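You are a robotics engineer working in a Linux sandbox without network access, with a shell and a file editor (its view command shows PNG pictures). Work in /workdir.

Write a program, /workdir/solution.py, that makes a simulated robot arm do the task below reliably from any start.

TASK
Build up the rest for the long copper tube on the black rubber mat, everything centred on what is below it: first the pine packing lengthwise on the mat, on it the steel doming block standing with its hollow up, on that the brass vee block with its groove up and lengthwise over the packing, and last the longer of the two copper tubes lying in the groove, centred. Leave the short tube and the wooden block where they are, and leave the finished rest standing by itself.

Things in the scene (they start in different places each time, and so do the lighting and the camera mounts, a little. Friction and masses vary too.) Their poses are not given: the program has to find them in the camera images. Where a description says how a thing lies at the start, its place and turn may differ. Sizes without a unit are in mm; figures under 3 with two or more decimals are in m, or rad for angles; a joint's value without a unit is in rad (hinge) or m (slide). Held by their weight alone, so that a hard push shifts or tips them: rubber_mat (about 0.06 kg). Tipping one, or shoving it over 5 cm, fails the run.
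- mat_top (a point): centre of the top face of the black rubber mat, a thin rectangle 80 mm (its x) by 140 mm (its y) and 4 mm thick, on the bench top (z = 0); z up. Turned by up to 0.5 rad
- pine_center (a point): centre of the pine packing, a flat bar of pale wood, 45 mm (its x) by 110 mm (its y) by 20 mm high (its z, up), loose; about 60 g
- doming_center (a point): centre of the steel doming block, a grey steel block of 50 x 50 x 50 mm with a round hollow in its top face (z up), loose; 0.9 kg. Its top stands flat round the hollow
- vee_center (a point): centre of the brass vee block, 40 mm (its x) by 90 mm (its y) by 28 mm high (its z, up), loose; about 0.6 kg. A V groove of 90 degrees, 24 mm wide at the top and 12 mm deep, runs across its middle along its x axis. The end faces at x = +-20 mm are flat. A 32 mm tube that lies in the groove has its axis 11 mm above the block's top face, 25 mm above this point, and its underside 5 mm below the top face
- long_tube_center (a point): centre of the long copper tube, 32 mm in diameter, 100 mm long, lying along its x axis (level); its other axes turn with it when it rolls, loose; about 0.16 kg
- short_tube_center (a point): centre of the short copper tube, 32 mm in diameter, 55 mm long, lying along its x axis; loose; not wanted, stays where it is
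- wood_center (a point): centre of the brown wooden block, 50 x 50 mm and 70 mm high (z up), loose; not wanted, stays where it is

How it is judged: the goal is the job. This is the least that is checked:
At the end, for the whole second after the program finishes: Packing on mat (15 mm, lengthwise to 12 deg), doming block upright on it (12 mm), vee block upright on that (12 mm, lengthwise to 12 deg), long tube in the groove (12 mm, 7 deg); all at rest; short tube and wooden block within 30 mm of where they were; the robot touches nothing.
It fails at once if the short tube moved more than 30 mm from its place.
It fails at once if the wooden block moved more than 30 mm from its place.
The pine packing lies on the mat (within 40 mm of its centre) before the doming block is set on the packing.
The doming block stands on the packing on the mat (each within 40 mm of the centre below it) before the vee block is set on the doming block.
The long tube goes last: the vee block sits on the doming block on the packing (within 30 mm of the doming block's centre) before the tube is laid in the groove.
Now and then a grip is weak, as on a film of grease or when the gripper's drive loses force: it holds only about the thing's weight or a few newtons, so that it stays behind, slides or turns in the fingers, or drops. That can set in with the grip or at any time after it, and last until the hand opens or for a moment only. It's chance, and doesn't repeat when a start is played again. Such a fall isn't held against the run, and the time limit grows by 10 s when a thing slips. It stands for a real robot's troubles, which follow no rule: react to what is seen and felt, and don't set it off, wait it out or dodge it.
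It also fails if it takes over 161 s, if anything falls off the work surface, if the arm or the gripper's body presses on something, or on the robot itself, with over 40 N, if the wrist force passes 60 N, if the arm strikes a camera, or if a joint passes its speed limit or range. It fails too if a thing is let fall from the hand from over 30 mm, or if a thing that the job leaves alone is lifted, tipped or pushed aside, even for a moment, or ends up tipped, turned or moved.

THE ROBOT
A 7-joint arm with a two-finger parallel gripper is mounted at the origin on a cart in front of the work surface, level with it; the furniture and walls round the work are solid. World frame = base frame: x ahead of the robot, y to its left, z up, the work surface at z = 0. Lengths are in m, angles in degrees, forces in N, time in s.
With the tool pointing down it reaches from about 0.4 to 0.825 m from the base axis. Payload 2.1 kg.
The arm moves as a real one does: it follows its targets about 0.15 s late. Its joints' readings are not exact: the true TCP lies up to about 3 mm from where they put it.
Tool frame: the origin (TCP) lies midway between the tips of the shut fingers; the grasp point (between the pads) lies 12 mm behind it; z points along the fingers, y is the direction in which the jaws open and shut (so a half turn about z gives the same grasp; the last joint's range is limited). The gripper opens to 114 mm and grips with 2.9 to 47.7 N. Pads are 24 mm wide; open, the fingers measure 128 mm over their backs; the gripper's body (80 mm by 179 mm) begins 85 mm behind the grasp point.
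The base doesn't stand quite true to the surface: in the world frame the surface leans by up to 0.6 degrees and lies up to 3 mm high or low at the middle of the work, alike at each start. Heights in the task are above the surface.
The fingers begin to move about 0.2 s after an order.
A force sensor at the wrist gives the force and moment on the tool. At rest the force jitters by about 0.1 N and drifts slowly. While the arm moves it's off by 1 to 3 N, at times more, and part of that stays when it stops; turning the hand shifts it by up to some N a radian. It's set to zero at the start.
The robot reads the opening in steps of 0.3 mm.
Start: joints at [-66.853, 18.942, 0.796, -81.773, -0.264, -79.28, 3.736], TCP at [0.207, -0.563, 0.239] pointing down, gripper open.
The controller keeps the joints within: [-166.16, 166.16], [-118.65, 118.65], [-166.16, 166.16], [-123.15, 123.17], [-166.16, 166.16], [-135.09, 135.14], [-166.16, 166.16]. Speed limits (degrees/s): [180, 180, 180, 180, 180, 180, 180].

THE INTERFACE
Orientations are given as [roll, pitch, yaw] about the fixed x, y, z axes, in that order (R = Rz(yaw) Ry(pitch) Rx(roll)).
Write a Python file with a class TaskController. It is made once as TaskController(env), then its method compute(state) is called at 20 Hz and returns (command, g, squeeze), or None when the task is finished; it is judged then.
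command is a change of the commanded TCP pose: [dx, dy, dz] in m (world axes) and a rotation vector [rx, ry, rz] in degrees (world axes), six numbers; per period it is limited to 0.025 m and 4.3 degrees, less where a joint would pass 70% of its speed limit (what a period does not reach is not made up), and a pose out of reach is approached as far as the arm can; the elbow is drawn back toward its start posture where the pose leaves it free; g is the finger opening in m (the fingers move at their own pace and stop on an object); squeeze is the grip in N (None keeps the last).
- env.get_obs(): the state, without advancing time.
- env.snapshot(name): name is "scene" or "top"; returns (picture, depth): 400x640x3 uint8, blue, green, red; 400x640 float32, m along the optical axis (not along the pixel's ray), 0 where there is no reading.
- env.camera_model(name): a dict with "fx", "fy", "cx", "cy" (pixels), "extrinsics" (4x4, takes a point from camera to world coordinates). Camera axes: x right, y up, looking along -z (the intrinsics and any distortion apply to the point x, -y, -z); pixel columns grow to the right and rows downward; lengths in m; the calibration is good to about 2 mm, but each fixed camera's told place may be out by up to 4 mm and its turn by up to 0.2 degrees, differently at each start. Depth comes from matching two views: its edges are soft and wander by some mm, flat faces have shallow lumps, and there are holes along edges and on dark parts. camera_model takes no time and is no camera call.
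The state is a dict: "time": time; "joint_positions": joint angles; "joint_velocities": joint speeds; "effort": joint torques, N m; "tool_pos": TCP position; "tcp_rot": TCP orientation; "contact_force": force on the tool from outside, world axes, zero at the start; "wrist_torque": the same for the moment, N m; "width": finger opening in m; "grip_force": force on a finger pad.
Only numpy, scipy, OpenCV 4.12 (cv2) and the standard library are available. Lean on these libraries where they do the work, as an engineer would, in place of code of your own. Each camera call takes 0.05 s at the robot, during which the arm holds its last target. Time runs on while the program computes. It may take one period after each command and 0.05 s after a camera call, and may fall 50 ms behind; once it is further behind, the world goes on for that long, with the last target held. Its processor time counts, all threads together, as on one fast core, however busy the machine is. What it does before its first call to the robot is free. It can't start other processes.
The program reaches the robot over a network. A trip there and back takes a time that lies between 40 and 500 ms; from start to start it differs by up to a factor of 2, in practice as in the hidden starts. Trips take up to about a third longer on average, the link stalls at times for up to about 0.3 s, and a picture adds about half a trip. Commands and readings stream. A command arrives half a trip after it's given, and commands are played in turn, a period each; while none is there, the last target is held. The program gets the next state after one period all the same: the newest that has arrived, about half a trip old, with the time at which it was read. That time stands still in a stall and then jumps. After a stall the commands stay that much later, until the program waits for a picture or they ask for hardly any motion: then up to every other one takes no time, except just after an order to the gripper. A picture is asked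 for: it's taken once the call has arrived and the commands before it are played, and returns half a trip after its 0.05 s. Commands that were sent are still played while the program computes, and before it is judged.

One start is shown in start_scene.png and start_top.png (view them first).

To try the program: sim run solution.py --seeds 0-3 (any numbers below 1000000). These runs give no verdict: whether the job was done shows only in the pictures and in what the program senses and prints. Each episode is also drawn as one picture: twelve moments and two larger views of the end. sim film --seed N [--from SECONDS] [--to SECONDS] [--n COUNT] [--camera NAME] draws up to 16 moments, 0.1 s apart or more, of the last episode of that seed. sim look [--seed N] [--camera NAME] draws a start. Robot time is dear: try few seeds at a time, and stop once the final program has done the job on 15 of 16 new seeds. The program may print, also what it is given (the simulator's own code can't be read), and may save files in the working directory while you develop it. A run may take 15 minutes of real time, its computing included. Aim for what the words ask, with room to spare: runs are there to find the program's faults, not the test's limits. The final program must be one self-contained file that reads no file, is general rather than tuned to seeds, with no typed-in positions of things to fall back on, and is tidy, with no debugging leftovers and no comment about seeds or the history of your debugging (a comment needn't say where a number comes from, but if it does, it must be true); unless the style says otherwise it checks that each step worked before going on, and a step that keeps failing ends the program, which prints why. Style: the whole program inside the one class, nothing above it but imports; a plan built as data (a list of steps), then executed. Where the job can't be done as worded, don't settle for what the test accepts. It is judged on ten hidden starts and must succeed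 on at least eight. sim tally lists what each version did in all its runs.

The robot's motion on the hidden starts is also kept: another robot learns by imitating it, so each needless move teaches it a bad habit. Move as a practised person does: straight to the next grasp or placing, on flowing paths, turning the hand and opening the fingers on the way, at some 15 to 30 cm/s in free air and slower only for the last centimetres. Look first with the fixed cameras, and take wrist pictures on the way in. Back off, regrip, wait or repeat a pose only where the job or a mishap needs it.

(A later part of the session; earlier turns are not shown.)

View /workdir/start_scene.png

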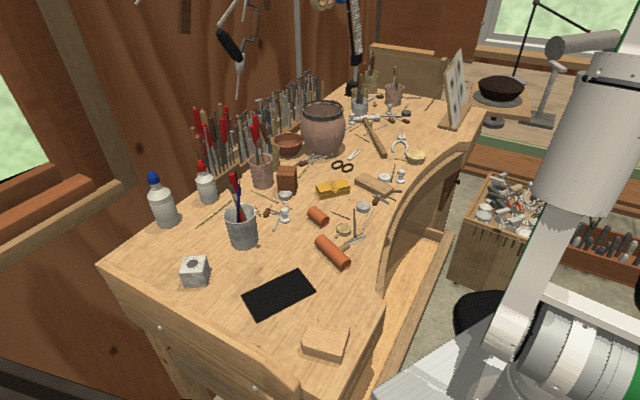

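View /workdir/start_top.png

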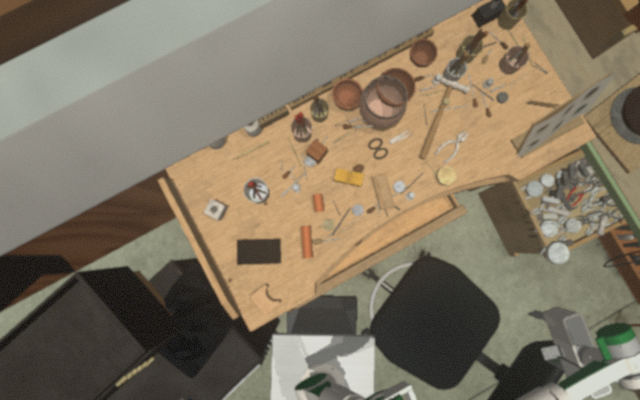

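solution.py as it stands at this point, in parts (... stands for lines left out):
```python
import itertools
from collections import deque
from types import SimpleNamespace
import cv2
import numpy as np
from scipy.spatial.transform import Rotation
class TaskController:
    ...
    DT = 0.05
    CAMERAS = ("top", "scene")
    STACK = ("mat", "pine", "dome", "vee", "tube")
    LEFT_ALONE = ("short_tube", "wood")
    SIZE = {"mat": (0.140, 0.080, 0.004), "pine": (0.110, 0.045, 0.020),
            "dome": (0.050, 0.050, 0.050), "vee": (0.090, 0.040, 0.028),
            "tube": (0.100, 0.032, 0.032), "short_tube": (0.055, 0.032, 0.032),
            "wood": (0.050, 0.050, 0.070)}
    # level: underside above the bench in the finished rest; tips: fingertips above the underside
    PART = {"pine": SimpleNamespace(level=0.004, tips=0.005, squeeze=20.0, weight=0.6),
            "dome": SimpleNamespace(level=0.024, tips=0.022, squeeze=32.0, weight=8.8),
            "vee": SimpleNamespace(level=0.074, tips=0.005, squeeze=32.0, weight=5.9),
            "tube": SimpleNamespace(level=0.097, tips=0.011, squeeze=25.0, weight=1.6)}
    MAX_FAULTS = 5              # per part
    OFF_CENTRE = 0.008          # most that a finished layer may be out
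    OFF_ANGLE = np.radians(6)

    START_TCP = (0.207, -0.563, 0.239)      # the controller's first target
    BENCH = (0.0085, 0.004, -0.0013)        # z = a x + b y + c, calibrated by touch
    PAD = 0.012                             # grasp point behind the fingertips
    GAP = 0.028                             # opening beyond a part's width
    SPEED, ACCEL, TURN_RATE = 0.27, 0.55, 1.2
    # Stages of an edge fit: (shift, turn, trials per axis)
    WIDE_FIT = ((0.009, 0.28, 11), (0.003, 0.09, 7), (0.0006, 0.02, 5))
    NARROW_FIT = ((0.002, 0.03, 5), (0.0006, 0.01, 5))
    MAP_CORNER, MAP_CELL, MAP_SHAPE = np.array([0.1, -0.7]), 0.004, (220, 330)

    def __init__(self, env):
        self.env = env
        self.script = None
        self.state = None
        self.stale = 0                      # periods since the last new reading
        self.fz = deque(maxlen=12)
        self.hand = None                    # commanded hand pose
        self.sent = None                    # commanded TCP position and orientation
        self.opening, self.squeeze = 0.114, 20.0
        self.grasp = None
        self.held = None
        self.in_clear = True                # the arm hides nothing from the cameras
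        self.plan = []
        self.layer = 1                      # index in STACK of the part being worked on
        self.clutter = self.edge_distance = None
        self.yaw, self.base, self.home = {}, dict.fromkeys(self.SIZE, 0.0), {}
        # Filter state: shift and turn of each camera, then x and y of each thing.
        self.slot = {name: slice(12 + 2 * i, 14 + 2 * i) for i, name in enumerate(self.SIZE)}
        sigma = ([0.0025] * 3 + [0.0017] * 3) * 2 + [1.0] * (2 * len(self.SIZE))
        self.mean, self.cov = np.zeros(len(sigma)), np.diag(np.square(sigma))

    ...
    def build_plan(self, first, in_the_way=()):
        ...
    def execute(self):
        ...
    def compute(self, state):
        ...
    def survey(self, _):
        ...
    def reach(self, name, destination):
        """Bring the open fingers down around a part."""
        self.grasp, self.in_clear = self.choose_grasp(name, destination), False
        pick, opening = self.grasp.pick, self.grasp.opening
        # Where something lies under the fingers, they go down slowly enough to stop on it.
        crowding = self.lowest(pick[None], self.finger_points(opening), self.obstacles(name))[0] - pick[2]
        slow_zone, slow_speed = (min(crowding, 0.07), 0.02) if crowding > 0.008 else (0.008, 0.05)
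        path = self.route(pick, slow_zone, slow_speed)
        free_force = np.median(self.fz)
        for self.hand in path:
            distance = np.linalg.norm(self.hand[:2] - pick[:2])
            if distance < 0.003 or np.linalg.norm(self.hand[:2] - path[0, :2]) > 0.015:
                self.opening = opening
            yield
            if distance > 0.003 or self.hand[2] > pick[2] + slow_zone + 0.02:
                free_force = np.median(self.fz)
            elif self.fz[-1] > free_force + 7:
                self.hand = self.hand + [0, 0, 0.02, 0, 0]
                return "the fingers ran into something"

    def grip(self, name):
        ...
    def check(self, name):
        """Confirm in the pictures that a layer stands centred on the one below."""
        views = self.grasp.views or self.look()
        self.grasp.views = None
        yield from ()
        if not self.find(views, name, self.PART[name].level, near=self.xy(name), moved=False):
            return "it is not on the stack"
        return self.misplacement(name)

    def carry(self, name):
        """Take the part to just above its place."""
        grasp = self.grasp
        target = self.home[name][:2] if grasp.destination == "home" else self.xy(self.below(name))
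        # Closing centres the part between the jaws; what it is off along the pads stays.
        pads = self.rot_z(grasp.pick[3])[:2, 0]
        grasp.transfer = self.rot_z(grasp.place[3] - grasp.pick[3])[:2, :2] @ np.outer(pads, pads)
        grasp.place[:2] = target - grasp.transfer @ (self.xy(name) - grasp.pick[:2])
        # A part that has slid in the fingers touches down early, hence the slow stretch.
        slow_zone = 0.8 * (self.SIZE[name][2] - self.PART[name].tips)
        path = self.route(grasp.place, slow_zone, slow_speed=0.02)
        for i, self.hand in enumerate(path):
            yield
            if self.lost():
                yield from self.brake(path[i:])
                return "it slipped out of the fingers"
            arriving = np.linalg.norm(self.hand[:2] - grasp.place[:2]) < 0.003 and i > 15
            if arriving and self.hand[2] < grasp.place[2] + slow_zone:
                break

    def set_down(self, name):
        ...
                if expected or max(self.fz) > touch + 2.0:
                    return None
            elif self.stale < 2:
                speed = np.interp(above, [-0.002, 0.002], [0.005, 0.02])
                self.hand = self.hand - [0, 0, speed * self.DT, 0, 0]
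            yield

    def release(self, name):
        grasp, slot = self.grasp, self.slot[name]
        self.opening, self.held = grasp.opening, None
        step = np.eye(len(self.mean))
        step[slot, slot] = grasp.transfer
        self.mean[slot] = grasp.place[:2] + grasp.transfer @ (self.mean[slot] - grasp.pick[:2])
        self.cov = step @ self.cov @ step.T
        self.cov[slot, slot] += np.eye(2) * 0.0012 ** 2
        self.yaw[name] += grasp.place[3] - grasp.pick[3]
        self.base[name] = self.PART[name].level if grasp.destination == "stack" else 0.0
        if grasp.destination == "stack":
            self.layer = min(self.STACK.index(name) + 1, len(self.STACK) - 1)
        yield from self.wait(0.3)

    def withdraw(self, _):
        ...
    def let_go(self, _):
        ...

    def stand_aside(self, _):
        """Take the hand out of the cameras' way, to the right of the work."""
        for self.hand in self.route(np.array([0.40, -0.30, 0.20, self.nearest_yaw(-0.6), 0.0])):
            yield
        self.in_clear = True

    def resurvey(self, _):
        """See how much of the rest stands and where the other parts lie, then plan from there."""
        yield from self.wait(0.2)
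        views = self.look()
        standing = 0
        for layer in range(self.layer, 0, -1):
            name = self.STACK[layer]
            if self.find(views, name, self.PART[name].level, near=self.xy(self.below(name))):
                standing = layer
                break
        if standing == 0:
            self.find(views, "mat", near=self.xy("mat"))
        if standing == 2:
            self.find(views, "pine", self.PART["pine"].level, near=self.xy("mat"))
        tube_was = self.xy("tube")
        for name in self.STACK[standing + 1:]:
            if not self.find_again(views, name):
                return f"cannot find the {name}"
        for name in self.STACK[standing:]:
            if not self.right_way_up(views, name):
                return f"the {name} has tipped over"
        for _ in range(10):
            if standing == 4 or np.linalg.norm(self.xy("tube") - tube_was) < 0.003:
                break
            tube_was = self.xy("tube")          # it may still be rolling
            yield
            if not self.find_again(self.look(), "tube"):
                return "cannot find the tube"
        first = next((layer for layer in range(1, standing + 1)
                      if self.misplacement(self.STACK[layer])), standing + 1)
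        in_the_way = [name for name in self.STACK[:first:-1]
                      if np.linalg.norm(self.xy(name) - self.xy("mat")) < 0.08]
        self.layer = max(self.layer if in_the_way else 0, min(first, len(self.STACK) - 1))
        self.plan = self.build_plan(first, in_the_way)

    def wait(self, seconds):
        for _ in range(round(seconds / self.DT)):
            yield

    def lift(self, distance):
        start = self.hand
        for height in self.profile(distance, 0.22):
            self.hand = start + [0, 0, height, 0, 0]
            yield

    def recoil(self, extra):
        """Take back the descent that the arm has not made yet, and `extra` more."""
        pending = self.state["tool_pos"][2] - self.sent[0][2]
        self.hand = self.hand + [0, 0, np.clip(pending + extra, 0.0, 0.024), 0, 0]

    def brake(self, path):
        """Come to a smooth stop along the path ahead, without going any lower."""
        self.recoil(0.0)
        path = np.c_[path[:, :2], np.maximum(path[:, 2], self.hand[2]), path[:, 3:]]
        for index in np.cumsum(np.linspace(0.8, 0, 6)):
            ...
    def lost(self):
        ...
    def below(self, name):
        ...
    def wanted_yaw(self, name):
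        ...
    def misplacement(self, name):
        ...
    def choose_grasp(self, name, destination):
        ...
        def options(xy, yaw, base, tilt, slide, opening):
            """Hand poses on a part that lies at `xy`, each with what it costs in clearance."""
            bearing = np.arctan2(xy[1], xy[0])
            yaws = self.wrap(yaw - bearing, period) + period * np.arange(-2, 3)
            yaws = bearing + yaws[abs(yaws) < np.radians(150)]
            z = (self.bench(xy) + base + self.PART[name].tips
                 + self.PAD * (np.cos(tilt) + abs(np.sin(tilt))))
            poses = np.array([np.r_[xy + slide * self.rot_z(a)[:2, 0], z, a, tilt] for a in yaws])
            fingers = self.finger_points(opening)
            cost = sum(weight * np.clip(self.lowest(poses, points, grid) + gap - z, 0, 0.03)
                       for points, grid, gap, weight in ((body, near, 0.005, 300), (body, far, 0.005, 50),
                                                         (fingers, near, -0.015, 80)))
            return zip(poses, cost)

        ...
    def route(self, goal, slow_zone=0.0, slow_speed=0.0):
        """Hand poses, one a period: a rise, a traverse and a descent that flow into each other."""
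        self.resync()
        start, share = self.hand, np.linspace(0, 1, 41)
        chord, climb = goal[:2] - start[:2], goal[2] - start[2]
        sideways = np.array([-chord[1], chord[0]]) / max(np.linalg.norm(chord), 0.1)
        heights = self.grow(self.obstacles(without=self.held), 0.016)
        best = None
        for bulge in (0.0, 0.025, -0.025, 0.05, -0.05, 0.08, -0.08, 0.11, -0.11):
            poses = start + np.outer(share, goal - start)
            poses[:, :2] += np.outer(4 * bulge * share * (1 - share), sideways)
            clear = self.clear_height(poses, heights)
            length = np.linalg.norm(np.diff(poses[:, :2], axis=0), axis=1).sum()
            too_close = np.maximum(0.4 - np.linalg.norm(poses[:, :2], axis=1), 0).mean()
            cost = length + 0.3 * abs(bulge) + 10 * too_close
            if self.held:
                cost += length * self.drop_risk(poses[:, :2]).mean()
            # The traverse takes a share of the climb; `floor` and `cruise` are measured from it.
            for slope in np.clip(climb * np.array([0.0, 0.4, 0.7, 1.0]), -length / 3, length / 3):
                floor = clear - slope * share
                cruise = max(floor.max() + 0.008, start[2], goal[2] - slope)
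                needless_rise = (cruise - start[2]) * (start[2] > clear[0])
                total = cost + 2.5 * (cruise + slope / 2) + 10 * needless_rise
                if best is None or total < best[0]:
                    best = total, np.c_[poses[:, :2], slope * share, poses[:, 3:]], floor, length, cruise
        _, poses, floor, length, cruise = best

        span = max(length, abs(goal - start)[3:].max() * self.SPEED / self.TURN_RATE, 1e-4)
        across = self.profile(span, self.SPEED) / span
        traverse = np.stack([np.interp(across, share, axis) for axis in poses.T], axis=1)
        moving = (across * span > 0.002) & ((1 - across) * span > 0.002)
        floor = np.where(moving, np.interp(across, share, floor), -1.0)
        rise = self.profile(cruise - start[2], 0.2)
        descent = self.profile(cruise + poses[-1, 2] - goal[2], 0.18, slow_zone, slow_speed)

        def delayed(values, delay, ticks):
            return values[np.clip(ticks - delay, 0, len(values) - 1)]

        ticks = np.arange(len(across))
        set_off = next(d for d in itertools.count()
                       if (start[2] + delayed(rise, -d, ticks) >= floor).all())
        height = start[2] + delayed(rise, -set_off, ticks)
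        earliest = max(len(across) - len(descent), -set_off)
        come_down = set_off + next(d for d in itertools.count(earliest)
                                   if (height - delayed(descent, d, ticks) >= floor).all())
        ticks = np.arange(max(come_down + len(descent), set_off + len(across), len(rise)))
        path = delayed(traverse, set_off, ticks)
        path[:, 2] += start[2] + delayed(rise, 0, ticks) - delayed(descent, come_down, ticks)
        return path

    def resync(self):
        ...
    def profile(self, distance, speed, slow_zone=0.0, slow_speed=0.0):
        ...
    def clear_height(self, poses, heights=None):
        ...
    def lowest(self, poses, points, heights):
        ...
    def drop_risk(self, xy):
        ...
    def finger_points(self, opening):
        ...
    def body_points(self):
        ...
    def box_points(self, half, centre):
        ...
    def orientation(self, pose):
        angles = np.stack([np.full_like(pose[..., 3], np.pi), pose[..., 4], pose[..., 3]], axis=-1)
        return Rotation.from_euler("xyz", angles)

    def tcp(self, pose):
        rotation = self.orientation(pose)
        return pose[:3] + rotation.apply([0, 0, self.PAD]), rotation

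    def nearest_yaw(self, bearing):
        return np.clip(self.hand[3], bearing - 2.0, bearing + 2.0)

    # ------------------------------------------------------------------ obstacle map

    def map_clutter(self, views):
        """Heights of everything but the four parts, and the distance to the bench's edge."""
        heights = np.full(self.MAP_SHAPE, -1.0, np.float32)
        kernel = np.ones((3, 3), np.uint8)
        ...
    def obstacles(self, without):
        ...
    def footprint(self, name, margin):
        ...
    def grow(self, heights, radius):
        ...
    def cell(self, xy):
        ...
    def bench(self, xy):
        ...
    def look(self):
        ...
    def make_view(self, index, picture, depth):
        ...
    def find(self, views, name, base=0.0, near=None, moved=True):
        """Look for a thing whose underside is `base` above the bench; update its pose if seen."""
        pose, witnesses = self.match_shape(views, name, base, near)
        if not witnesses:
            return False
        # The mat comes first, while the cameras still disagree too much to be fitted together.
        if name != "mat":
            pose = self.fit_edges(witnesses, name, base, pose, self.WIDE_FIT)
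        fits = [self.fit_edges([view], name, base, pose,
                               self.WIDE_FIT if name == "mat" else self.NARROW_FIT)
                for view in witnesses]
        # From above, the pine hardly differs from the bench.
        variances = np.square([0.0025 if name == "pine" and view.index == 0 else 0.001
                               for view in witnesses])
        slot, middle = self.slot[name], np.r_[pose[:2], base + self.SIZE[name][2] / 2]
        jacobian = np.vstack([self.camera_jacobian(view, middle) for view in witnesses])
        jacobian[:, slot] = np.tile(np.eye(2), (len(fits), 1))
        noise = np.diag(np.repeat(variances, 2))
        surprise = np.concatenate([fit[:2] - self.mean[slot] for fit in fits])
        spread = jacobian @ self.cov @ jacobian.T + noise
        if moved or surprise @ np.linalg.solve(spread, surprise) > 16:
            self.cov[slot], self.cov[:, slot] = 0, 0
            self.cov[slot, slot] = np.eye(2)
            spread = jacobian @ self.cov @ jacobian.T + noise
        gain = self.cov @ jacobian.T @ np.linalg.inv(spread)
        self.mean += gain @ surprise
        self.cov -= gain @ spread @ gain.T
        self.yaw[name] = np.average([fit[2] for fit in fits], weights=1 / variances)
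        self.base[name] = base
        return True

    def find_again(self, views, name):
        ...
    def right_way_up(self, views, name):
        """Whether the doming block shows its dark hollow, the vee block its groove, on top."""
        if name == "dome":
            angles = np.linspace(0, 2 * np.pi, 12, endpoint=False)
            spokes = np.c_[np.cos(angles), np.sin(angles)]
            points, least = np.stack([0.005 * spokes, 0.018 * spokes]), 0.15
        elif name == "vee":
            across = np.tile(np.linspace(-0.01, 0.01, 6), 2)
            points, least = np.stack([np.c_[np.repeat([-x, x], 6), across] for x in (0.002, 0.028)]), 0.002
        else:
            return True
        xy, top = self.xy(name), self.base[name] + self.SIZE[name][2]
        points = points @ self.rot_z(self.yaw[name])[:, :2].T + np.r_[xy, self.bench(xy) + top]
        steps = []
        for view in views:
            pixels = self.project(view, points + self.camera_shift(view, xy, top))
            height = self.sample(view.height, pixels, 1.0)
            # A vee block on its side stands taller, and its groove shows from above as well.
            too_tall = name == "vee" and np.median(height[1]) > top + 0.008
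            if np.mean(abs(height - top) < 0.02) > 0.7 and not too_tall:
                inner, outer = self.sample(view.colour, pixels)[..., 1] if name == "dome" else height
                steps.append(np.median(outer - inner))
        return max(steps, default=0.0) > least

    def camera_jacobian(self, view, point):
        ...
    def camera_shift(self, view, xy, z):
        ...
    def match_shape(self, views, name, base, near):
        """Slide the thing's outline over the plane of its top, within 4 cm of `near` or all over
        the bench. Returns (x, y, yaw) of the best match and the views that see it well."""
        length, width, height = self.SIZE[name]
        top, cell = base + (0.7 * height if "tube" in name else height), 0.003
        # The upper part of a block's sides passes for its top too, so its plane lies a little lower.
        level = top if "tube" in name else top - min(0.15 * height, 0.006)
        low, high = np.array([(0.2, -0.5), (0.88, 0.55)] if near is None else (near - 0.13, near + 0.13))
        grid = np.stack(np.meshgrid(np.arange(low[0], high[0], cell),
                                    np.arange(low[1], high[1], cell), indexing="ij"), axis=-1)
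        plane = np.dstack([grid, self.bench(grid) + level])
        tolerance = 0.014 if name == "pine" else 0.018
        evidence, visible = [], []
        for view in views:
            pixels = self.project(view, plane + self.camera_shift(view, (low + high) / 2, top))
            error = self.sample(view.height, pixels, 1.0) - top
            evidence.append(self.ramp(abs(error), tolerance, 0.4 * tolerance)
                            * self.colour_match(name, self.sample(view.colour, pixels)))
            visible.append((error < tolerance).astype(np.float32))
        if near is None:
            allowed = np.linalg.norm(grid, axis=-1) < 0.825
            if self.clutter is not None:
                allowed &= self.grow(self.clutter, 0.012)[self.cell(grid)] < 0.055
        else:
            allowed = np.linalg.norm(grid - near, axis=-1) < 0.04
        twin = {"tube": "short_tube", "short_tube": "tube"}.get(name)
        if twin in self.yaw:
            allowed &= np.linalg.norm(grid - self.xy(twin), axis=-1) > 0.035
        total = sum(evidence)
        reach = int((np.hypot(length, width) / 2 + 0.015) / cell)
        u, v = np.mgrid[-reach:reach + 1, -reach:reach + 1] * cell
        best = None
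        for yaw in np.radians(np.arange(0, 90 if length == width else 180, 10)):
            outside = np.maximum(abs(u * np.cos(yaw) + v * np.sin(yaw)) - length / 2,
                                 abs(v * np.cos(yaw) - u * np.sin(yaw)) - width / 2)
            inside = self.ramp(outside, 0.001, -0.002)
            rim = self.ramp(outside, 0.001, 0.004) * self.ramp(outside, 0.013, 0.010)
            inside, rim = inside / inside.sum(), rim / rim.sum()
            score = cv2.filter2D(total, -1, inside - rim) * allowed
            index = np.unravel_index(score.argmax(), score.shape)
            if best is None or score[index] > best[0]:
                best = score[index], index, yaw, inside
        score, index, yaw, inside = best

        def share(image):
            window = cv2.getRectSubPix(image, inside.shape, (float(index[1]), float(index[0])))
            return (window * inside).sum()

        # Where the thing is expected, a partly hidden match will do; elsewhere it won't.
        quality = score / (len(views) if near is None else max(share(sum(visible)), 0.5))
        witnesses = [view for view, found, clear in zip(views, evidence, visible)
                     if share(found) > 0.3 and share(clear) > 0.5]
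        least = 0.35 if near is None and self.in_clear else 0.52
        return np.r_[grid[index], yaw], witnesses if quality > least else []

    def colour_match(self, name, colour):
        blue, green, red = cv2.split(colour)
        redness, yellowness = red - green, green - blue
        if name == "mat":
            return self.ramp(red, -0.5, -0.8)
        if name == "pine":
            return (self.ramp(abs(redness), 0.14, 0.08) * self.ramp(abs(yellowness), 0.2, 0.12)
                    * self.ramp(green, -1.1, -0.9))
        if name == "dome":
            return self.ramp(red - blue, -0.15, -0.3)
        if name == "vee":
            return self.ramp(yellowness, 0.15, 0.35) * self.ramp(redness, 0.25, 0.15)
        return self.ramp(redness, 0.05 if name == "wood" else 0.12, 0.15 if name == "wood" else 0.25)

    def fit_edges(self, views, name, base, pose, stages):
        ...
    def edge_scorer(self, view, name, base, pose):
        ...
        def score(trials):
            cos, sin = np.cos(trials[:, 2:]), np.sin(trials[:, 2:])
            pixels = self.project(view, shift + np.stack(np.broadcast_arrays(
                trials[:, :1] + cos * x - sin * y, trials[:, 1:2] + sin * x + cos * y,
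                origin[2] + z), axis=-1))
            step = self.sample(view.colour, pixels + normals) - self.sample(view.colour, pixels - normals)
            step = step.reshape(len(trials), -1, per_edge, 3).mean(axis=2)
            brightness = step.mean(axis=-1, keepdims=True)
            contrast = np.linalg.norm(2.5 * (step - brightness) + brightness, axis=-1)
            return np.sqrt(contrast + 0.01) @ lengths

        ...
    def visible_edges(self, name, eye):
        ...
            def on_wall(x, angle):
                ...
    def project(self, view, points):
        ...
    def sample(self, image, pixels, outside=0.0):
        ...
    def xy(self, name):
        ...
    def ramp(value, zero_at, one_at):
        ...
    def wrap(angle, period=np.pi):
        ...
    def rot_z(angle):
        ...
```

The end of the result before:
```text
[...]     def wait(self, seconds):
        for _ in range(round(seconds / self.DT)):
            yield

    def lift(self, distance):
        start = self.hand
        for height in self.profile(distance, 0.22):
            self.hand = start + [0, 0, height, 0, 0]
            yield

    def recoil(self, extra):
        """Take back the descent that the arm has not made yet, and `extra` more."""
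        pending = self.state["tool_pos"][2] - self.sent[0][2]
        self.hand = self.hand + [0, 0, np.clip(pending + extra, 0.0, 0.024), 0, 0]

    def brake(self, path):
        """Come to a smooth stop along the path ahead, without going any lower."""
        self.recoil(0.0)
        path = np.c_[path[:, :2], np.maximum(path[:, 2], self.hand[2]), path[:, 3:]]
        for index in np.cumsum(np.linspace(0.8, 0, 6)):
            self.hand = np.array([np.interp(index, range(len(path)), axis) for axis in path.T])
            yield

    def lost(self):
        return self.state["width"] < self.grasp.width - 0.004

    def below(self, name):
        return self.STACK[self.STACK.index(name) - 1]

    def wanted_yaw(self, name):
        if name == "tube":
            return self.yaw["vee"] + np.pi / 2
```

```bash
cd /workdir; python3 - <<'E'
s=open('solution.py').read()
def rep(a,b):
    global s
    assert s.count(a)==1,a
    s=s.replace(a,b)
rep("MAX_FAULTS = 5  ","MAX_FAULTS = 6  ")
rep('''        self.yaw, self.base, self.home = {}, dict.fromkeys(self.SIZE, 0.0), {}
''','''        self.yaw = {}
        self.base = dict.fromkeys(self.SIZE, 0.0)       # underside above the bench
        self.seen_by = {}                   # how many cameras last saw a thing
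        self.home = {}                      # where each part lay at the start
''')
rep('''        self.base[name] = base
''','''        self.base[name], self.seen_by[name] = base, len(witnesses)
''')
a=s.index('    def resurvey'); b=s.index('    def wait')
s=s[:a]+'''    def resurvey(self, _):
        """See how much of the rest stands and where the other parts lie, then plan from there."""
        yield from self.wait(0.2)
        views = self.look()
        before = {name: self.xy(name) for name in self.STACK}
        standing = self.standing_layers(views)
        for name in self.STACK[standing + 1:]:
            if not self.find_again(views, name):
                return f"cannot find the {name}"
        for name in self.STACK[standing:]:
            if not self.right_way_up(views, name):
                return f"the {name} has tipped over"
        first = next((layer for layer in range(1, standing + 1)
                      if self.misplacement(self.STACK[layer])), standing + 1)
        moved = [name for name in self.STACK[first:]
                 if np.linalg.norm(self.xy(name) - before[name]) > 0.005]
        for name in moved:
            if self.seen_by[name] < len(views) and not self.in_clear:
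                return f"the {name} has moved and the arm hides it"
        if "tube" in moved and self.base["tube"] < self.PART["tube"].level:
            if not self.tube_comes_to_rest():
                return "the tube is not seen at rest"
        in_the_way = [name for name in self.STACK[:first:-1]
                      if np.linalg.norm(self.xy(name) - self.xy("mat")) < 0.08]
        self.layer = min(max(first, standing), len(self.STACK) - 1)
        self.plan = self.build_plan(first, in_the_way)

    # ------------------------------------------------------------------ helpers of the steps

    def standing_layers(self, views):
        """Index of the highest layer that is seen at its level in the rest."""
        for layer in range(self.layer, 0, -1):
            name = self.STACK[layer]
            if self.find(views, name, self.PART[name].level, near=self.xy(self.below(name))):
                if name == "dome":          # the pine's ends still show
                    self.find(views, "pine", self.PART["pine"].level, near=self.xy("mat"))
                return layer
        self.find(views, "mat", near=self.xy("mat"))
        return 0

    def tube_comes_to_rest(self):
        for _ in range(10):
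            before = self.xy("tube")
            if not self.find_again(self.look(), "tube"):
                break
            if np.linalg.norm(self.xy("tube") - before) < 0.003:
                return True
        return False

'''+s[b:]
rep('''        crowding = self.lowest(pick[None], self.finger_points(opening), self.obstacles(name))[0] - pick[2]
''','''        fingers = self.finger_points(opening)
        crowding = self.lowest(pick[None], fingers, self.obstacles(without=name))[0] - pick[2]
''')
rep('''        for self.hand in path:
            distance''','''        for pose in path:
            self.hand = pose
            distance''')
rep('''        for i, self.hand in enumerate(path):
''','''        top = path[:, 2].argmax()
        for i, pose in enumerate(path):
            self.hand = pose
''')
rep('''            arriving = np.linalg.norm(self.hand[:2] - grasp.place[:2]) < 0.003 and i > 15
            if arriving and self.hand[2] < grasp.place[2] + slow_zone:''','''            overhead = i > top and np.linalg.norm(pose[:2] - grasp.place[:2]) < 0.003
            if overhead and pose[2] < grasp.place[2] + slow_zone:''')
rep('''        for self.hand in self.route(np.array([0.40, -0.30, 0.20, self.nearest_yaw(-0.6), 0.0])):
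''','''        yaw = np.clip(self.hand[3], -2.6, 1.4)          # within the last joint's range there
        for pose in self.route(np.array([0.40, -0.30, 0.20, yaw, 0.0])):
            self.hand = pose
''')
rep('''    def nearest_yaw(self, bearing):
        return np.clip(self.hand[3], bearing - 2.0, bearing + 2.0)

''','')
rep('''        views = self.grasp.views or self.look()
        self.grasp.views = None
        yield from ()
''','''        yield
        views = self.grasp.views or self.look()
        self.grasp.views = None
''')
rep('''            if abs(self.state["width"] - width) < 0.003 \\
                    and self.state["grip_force"] > 0.7 * self.squeeze:''','''            firm = self.state["grip_force"] > 0.7 * self.squeeze
            if firm and abs(self.state["width"] - width) < 0.003:''')
rep('''    def release(self, name):
''','''    def release(self, name):
        """Open the fingers and tell the filter where the part has gone."""
''')
rep('''        return self.ramp(redness, 0.05 if name == "wood" else 0.12, 0.15 if name == "wood" else 0.25)
''','''        if name == "wood":
            return self.ramp(redness, 0.05, 0.15)
        return self.ramp(redness, 0.12, 0.25)
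''')
rep('''                    best = total, np.c_[poses[:, :2], slope * share, poses[:, 3:]], floor, length, cruise
''','''                    sloped = np.c_[poses[:, :2], slope * share, poses[:, 3:]]
                    best = total, sloped, floor, length, cruise
''')
rep('''            points, least = np.stack([np.c_[np.repeat([-x, x], 6), across] for x in (0.002, 0.028)]), 0.002
''','''            points = np.stack([np.c_[np.repeat([-x, x], 6), across] for x in (0.002, 0.028)])
            least = 0.002
''')
rep('''        low, high = np.array([(0.2, -0.5), (0.88, 0.55)] if near is None else (near - 0.13, near + 0.13))
''','''        low, high = self.SEARCH_AREA if near is None else (near - 0.13, near + 0.13)
''')
rep('''    MAP_CORNER, MAP_CELL''','''    SEARCH_AREA = np.array([(0.2, -0.5), (0.88, 0.55)])
    MAP_CORNER, MAP_CELL''')
rep('''            cost = sum(weight * np.clip(self.lowest(poses, points, grid) + gap - z, 0, 0.03)
                       for points, grid, gap, weight in ((body, near, 0.005, 300), (body, far, 0.005, 50),
                                                         (fingers, near, -0.015, 80)))
''','''            tests = (body, near, 0.005, 300), (body, far, 0.005, 50), (fingers, near, -0.015, 80)
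            cost = sum(weight * np.clip(self.lowest(poses, points, grid) + margin - z, 0, 0.03)
                       for points, grid, margin, weight in tests)
''')
rep('''            step = self.sample(view.colour, pixels + normals) - self.sample(view.colour, pixels - normals)
''','''            step = (self.sample(view.colour, pixels + normals)
                    - self.sample(view.colour, pixels - normals))
''')
open('solution.py','w').write(s)
E
awk 'length>103{print FILENAME": "FNR}' solution.py; sed -n '340,640p' solution.py; sim run solution.py --seeds 100-103
```

```text
        """Come to a smooth stop along the path ahead, without going any lower."""
        self.recoil(0.0)
        path = np.c_[path[:, :2], np.maximum(path[:, 2], self.hand[2]), path[:, 3:]]
        for index in np.cumsum(np.linspace(0.8, 0, 6)):
            self.hand = np.array([np.interp(index, range(len(path)), axis) for axis in path.T])
            yield

    def lost(self):
        return self.state["width"] < self.grasp.width - 0.004

    def below(self, name):
        return self.STACK[self.STACK.index(name) - 1]

    def wanted_yaw(self, name):
        if name == "tube":
            return self.yaw["vee"] + np.pi / 2
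        return self.yaw["mat" if name == "pine" else "pine"]

    def misplacement(self, name):
        offset = np.linalg.norm(self.xy(name) - self.xy(self.below(name)))
        angle = 0.0 if name == "dome" else abs(self.wrap(self.yaw[name] - self.wanted_yaw(name)))
        print(f"{name}: {offset * 1000:.1f} mm and {np.degrees(angle):.1f} deg from its place")
        if offset > self.OFF_CENTRE or angle > self.OFF_ANGLE:
            return "it is out of place"
        return None

    # ------------------------------------------------------------------ motion

    def choose_grasp(self, name, destination):
        """The grasp that turns the hand least and keeps it clear at both ends."""
        if destination == "home":
            target, target_yaw, level = self.home[name][:2], self.home[name][2], 0.0
        else:
            target, target_yaw = self.xy(self.below(name)), self.wanted_yaw(name)
            level = self.PART[name].level
        heights = self.obstacles(without=name)
        near, far = self.grow(heights, 0.006), self.grow(heights, 0.02)
        body, period = self.body_points(), np.pi / 2 if name == "dome" else np.pi

        def options(xy, yaw, base, tilt, slide, opening):
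            """Hand poses on a part that lies at `xy`, each with what it costs in clearance."""
            bearing = np.arctan2(xy[1], xy[0])
            yaws = self.wrap(yaw - bearing, period) + period * np.arange(-2, 3)
            yaws = bearing + yaws[abs(yaws) < np.radians(150)]
            z = (self.bench(xy) + base + self.PART[name].tips
                 + self.PAD * (np.cos(tilt) + abs(np.sin(tilt))))
            poses = np.array([np.r_[xy + slide * self.rot_z(a)[:2, 0], z, a, tilt] for a in yaws])
            fingers = self.finger_points(opening)
            tests = (body, near, 0.005, 300), (body, far, 0.005, 50), (fingers, near, -0.015, 80)
            cost = sum(weight * np.clip(self.lowest(poses, points, grid) + margin - z, 0, 0.03)
                       for points, grid, margin, weight in tests)
            return zip(poses, cost)

        best = None
        slides = (0.0, 0.025, -0.025) if name == "pine" else (0.0,)
        for tilt, slide, gap in itertools.product((0.0, 0.2, -0.2, 0.4, -0.4), slides,
                                                  (self.GAP, 0.6 * self.GAP)):
            opening = self.SIZE[name][1] + gap
            awkward = 3 * abs(tilt) + 40 * abs(slide) + 40 * (self.GAP - gap)
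            if best is not None and awkward > best.cost:
                continue
            for (pick, pick_cost), (place, place_cost) in itertools.product(
                    options(self.xy(name), self.yaw[name], self.base[name], tilt, slide, opening),
                    options(target, target_yaw, level, tilt, slide, opening)):
                turning = (0.7 * abs(pick[3] - self.hand[3]) + abs(place[3] - pick[3])
                           + 0.2 * abs(place[3] - np.arctan2(place[1], place[0])))
                cost = awkward + pick_cost + place_cost + turning
                if best is None or cost < best.cost:
                    best = SimpleNamespace(cost=cost, pick=pick, place=place.copy(), opening=opening,
                                           destination=destination, views=None)
        return best

    def route(self, goal, slow_zone=0.0, slow_speed=0.0):
        """Hand poses, one a period: a rise, a traverse and a descent that flow into each other."""
        self.resync()
        start, share = self.hand, np.linspace(0, 1, 41)
        chord, climb = goal[:2] - start[:2], goal[2] - start[2]
        sideways = np.array([-chord[1], chord[0]]) / max(np.linalg.norm(chord), 0.1)
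        heights = self.grow(self.obstacles(without=self.held), 0.016)
        best = None
        for bulge in (0.0, 0.025, -0.025, 0.05, -0.05, 0.08, -0.08, 0.11, -0.11):
            poses = start + np.outer(share, goal - start)
            poses[:, :2] += np.outer(4 * bulge * share * (1 - share), sideways)
            clear = self.clear_height(poses, heights)
            length = np.linalg.norm(np.diff(poses[:, :2], axis=0), axis=1).sum()
            too_close = np.maximum(0.4 - np.linalg.norm(poses[:, :2], axis=1), 0).mean()
            cost = length + 0.3 * abs(bulge) + 10 * too_close
            if self.held:
                cost += length * self.drop_risk(poses[:, :2]).mean()
            # The traverse takes a share of the climb; `floor` and `cruise` are measured from it.
            for slope in np.clip(climb * np.array([0.0, 0.4, 0.7, 1.0]), -length / 3, length / 3):
                floor = clear - slope * share
                cruise = max(floor.max() + 0.008, start[2], goal[2] - slope)
                needless_rise = (cruise - start[2]) * (start[2] > clear[0])
                total = cost + 2.5 * (cruise + slope / 2) + 10 * needless_rise
                if best is None or total < best[0]:
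                    sloped = np.c_[poses[:, :2], slope * share, poses[:, 3:]]
                    best = total, sloped, floor, length, cruise
        _, poses, floor, length, cruise = best

        span = max(length, abs(goal - start)[3:].max() * self.SPEED / self.TURN_RATE, 1e-4)
        across = self.profile(span, self.SPEED) / span
        traverse = np.stack([np.interp(across, share, axis) for axis in poses.T], axis=1)
        moving = (across * span > 0.002) & ((1 - across) * span > 0.002)
        floor = np.where(moving, np.interp(across, share, floor), -1.0)
        rise = self.profile(cruise - start[2], 0.2)
        descent = self.profile(cruise + poses[-1, 2] - goal[2], 0.18, slow_zone, slow_speed)

        def delayed(values, delay, ticks):
            return values[np.clip(ticks - delay, 0, len(values) - 1)]

        ticks = np.arange(len(across))
        set_off = next(d for d in itertools.count()
                       if (start[2] + delayed(rise, -d, ticks) >= floor).all())
        height = start[2] + delayed(rise, -set_off, ticks)
        earliest = max(len(across) - len(descent), -set_off)
        come_down = set_off + next(d for d in itertools.count(earliest)
                                   if (height - delayed(descent, d, ticks) >= floor).all())
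        ticks = np.arange(max(come_down + len(descent), set_off + len(across), len(rise)))
        path = delayed(traverse, set_off, ticks)
        path[:, 2] += start[2] + delayed(rise, 0, ticks) - delayed(descent, come_down, ticks)
        return path

    def resync(self):
        """If the arm rests well short of its target, go on from where it really is."""
        state = self.env.get_obs()
        error = state["tool_pos"] - self.sent[0]
        if np.linalg.norm(error) > 0.012 and abs(state["joint_velocities"]).max() < 1.0:
            _, tilt, yaw = np.radians(state["tcp_rot"])
            yaw = self.hand[3] + self.wrap(yaw - self.hand[3], 2 * np.pi)
            self.hand = np.r_[self.hand[:3] + error, yaw, tilt]
            self.sent = state["tool_pos"], Rotation.from_euler("xyz", state["tcp_rot"], degrees=True)

    def profile(self, distance, speed, slow_zone=0.0, slow_speed=0.0):
        """Distance covered, period by period, with gentle ends and an optional slow last stretch."""
        s = np.linspace(0, max(distance, 1e-6), 200)
        middle = (s[1:] + s[:-1]) / 2
        left = s[-1] - middle
        limit = np.sqrt(slow_speed ** 2 + 2 * self.ACCEL * np.maximum(left - slow_zone, 0))
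        v = np.minimum(np.minimum(limit, speed), np.sqrt(2 * self.ACCEL * np.minimum(middle, left)))
        t = np.r_[0, np.cumsum(np.diff(s) / v)]
        covered = np.interp(np.arange(-5 * self.DT, t[-1] + 6 * self.DT, self.DT), t, s)
        return np.convolve(covered, np.array([1, 2, 2, 2, 2, 1]) / 10, "valid")

    def clear_height(self, poses, heights=None):
        """Lowest z at which the hand, and what it holds, passes safely at each pose."""
        if heights is None:
            heights = self.grow(self.obstacles(without=self.held), 0.016)
        opening = max(self.opening, self.grasp.opening)
        tips = self.box_points((0.012, opening / 2 + 0.007, 0), (0, 0, self.PAD))
        floor = self.lowest(poses, np.r_[tips, self.body_points()], heights) + 0.015
        if self.held:
            size = np.array(self.SIZE[self.held])
            sole = self.box_points((size[0] / 2, size[1] / 2, 0),
                                   (0, 0, self.PAD + self.PART[self.held].tips))
            floor = np.maximum(floor, self.lowest(poses * [1, 1, 1, 1, 0], sole, heights) + 0.025)
        return floor

    def lowest(self, poses, points, heights):
        """For each pose, the z at which one of the hand's points would touch the height map."""
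        offsets = points @ self.orientation(poses).as_matrix().transpose(0, 2, 1)
        under = heights[self.cell(poses[:, None, :2] + offsets[..., :2])]
        return (under - offsets[..., 2]).max(axis=1) + self.bench(poses[:, :2])

    def drop_risk(self, xy):
        """How bad a fall would be at each place: near the bench's edge or a thing left alone."""
        risk = 2.0 * self.ramp(self.edge_distance[self.cell(xy)], 0.07, 0.0)
        for name in self.LEFT_ALONE:
            if name in self.yaw:
                risk += 1.2 * self.ramp(np.linalg.norm(xy - self.xy(name), axis=1), 0.08, 0.03)
        return risk

    def finger_points(self, opening):
        return np.concatenate([self.box_points((0.012, 0.004, 0),
                                               (0, side * (opening / 2 + 0.004), self.PAD))
                               for side in (-1, 1)])

    def body_points(self):
        """The gripper's housing and the bracket on its -x side, relative to the grasp point."""
        return np.concatenate(
            [self.box_points((0.025, 0.09, 0), (0, 0, z)) for z in (-0.085, -0.135, -0.185)]
            + [self.box_points((0.016, 0.016, 0), (-0.041, 0, -0.085))])

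    def box_points(self, half, centre):
        axes = [np.linspace(-h, h, int(np.ceil(2 * h / 0.013)) + 1) for h in half]
        return np.stack(np.meshgrid(*axes), axis=-1).reshape(-1, 3) + centre

    def orientation(self, pose):
        angles = np.stack([np.full_like(pose[..., 3], np.pi), pose[..., 4], pose[..., 3]], axis=-1)
        return Rotation.from_euler("xyz", angles)

    def tcp(self, pose):
        rotation = self.orientation(pose)
        return pose[:3] + rotation.apply([0, 0, self.PAD]), rotation

    # ------------------------------------------------------------------ obstacle map

    def map_clutter(self, views):
        """Heights of everything but the four parts, and the distance to the bench's edge."""
        heights = np.full(self.MAP_SHAPE, -1.0, np.float32)
        kernel = np.ones((3, 3), np.uint8)
        for view, other in zip(views, views[::-1]):
            depth = view.depth
            spread = cv2.dilate(depth, kernel) - cv2.erode(np.where(depth > 0, depth, 9), kernel)
            keep = (depth > 0) & (spread < 0.04) & (view.height > -0.015) & (view.height < 0.4)
            points, height = view.points[keep], view.height[keep]
            # Stray points along depth edges are those that the other camera sees through.
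            column, row = np.round(self.project(other, points)).astype(int).T
            seen = np.pad(cv2.erode(other.depth, kernel, iterations=2), 1)[
                np.clip(row + 1, 0, depth.shape[0] + 1), np.clip(column + 1, 0, depth.shape[1] + 1)]
            keep = seen < (other.eye - points) @ other.axes[:, 2] + 0.025
            keep &= np.linalg.norm(points[:, :2] - self.hand[:2], axis=1) > 0.2
            keep &= np.linalg.norm(points[:, :2], axis=1) > 0.25
            np.maximum.at(heights, self.cell(points[keep, :2]), height[keep])
        bench = cv2.morphologyEx((heights > -1).astype(np.uint8), cv2.MORPH_CLOSE, np.ones((9, 9)))
        self.edge_distance = cv2.distanceTransform(bench, cv2.DIST_L2, 3) * self.MAP_CELL
        heights[[0, -1]] = heights[:, [0, -1]] = 0
        for name in self.PART:
            heights[self.footprint(name, 0.012) & (heights < self.SIZE[name][2] + 0.015)] = 0
        self.clutter = np.maximum(heights, 0)

    def obstacles(self, without):
        heights = self.clutter.copy()
        for name in self.PART:
            if name != without:
                top = self.base[name] + self.SIZE[name][2]
                heights[self.footprint(name, 0.0) & (heights < top)] = top
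        return heights

    def footprint(self, name, margin):
        half = np.array(self.SIZE[name][:2]) / 2 + margin
        corners = half * [[1, 1], [1, -1], [-1, -1], [-1, 1]] @ self.rot_z(self.yaw[name])[:2, :2].T
        polygon = np.stack(self.cell(corners + self.xy(name))[::-1], axis=1).astype(np.int32)
        return cv2.fillConvexPoly(np.zeros(self.MAP_SHAPE, np.uint8), polygon, 1) > 0

    def grow(self, heights, radius):
        size = 2 * round(radius / self.MAP_CELL) + 1
        return cv2.dilate(heights, cv2.getStructuringElement(cv2.MORPH_ELLIPSE, (size, size)))

    def cell(self, xy):
        index = np.round((xy - self.MAP_CORNER) / self.MAP_CELL).astype(int)
        return tuple(np.moveaxis(np.clip(index, 0, np.array(self.MAP_SHAPE) - 1), -1, 0))

    def bench(self, xy):
        return xy @ self.BENCH[:2] + self.BENCH[2]

    # ------------------------------------------------------------------ vision

    def look(self):
        pictures = [self.env.snapshot(camera) for camera in self.CAMERAS]
        return [self.make_view(index, *picture) for index, picture in enumerate(pictures)]

    def make_view(self, index, picture, depth):
        """Per pixel: world point, height above the bench, log colour relative to the bench's."""
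        model = self.env.camera_model(self.CAMERAS[index])
        extrinsics = np.asarray(model["extrinsics"], np.float32)
        axes, eye = extrinsics[:3, :3], extrinsics[:3, 3]
        row, column = np.indices(depth.shape, np.float32)
        points = cv2.transform(cv2.merge([(column - float(model["cx"])) / float(model["fx"]) * depth,
                                          (float(model["cy"]) - row) / float(model["fy"]) * depth,
                                          -depth]), extrinsics[:3])
        colour = np.log(cv2.GaussianBlur(picture.astype(np.float32), (0, 0), 0.7) + 8)
        sparse = points[::3, ::3]
        radius = np.hypot(sparse[..., 0], sparse[..., 1])
        on_bench = (abs(sparse[..., 2]) < 0.025) & (radius > 0.3) & (radius < 0.85)
        x, y, z = sparse[on_bench].T
        design, plane = np.c_[x, y, np.ones_like(x)], np.array([0, 0, np.median(z)])
        for tolerance in (0.012, 0.007, 0.005, 0.005):
            inliers = abs(z - design @ plane) < tolerance
            plane = np.linalg.lstsq(design[inliers], z[inliers], rcond=None)[0]
        height = cv2.transform(points, np.array([[-plane[0], -plane[1], 1, -plane[2]]]))
        height[depth == 0] = 1.0
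        return SimpleNamespace(index=index, model=model, axes=axes, eye=eye, depth=depth,
                               points=points, height=cv2.medianBlur(height, 3),
                               colour=colour - np.median(colour[::3, ::3][on_bench], axis=0))

    def find(self, views, name, base=0.0, near=None, moved=True):
        """Look for a thing whose underside is `base` above the bench; update its pose if seen."""
        pose, witnesses = self.match_shape(views, name, base, near)
        if not witnesses:
            return False
        # The mat comes first, while the cameras still disagree too much to be fitted together.
        if name != "mat":
            pose = self.fit_edges(witnesses, name, base, pose, self.WIDE_FIT)
        fits = [self.fit_edges([view], name, base, pose,
                               self.WIDE_FIT if name == "mat" else self.NARROW_FIT)
                for view in witnesses]
        # From above, the pine hardly differs from the bench.
        variances = np.square([0.0025 if name == "pine" and view.index == 0 else 0.001
                               for view in witnesses])
        slot, middle = self.slot[name], np.r_[pose[:2], base + self.SIZE[name][2] / 2]
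        jacobian = np.vstack([self.camera_jacobian(view, middle) for view in witnesses])
        jacobian[:, slot] = np.tile(np.eye(2), (len(fits), 1))
        noise = np.diag(np.repeat(variances, 2))
        surprise = np.concatenate([fit[:2] - self.mean[slot] for fit in fits])
        spread = jacobian @ self.cov @ jacobian.T + noise
        if moved or surprise @ np.linalg.solve(spread, surprise) > 16:
            self.cov[slot], self.cov[:, slot] = 0, 0
            self.cov[slot, slot] = np.eye(2)
            spread = jacobian @ self.cov @ jacobian.T + noise
        gain = self.cov @ jacobian.T @ np.linalg.inv(spread)
seed 100: ran (35.22 s, 0.84 s of it while the program computed)
  peaks (forces smoothed over 0.04 s; joint_speed as a share of its limit): {'wrist_N': 10.39, 'joint_speed': 0.44}
  printed:
    pine: 1.3 mm and 0.7 deg from its place
    dome: 0.4 mm and 0.0 deg from its place
    vee: 1.0 mm and 0.8 deg from its place
    tube: 0.7 mm and 0.9 deg from its place
    33.4 s: the rest is built.
seed 101: ran (44.23 s, 1.27 s of it while the program computed)
  peaks (forces smoothed over 0.04 s; joint_speed as a share of its limit): {'wrist_N': 10.41, 'joint_speed': 0.49}
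  printed:
    pine: 1.2 mm and 0.1 deg from its place
    dome: 3.0 mm and 0.0 deg from its place
    21.9 s: carry vee: it slipped out of the fingers
    22.4 s: resurvey vee: the vee has tipped over
    pine: 1.3 mm and 0.2 deg from its place
    dome: 3.8 mm and 0.0 deg from its place
    vee: 1.2 mm and 1.2 deg from its place
    tube: 1.4 mm and 0.2 deg from its place
    42.2 s: the rest is built.
seed 102: ran (34.03 s, 0.85 s of it while the program computed)
  peaks (forces smoothed over 0.04 s; joint_speed as a share of its limit): {'wrist_N': 11.98, 'joint_speed': 0.52}
  printed:
    pine: 3.9 mm and 0.6 deg from its place
    dome: 1.3 mm and 0.0 deg from its place
    vee: 2.2 mm and 0.2 deg from its place
    tube: 0.5 mm and 0.3 deg from its place
    32.3 s: the rest is built.
seed 103: ran (40.22 s, 0.84 s of it while the program computed)
  peaks (forces smoothed over 0.04 s; joint_speed as a share of its limit): {'wrist_N': 15.08, 'joint_speed': 0.47}
  printed:
    pine: 3.3 mm and 1.0 deg from its place
    dome: 0.4 mm and 0.0 deg from its place
    vee: 2.0 mm and 0.7 deg from its place
    tube: 1.5 mm and 1.8 deg from its place
    38.2 s: the rest is built.
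seed 100 drawn, picture: /workdir/pics/film_32_100.png
seed 101 drawn, picture: /workdir/pics/film_32_101.png
seed 102 drawn, picture: /workdir/pics/film_32_102.png
seed 103 drawn, picture: /workdir/pics/film_32_103.png
4 run
```

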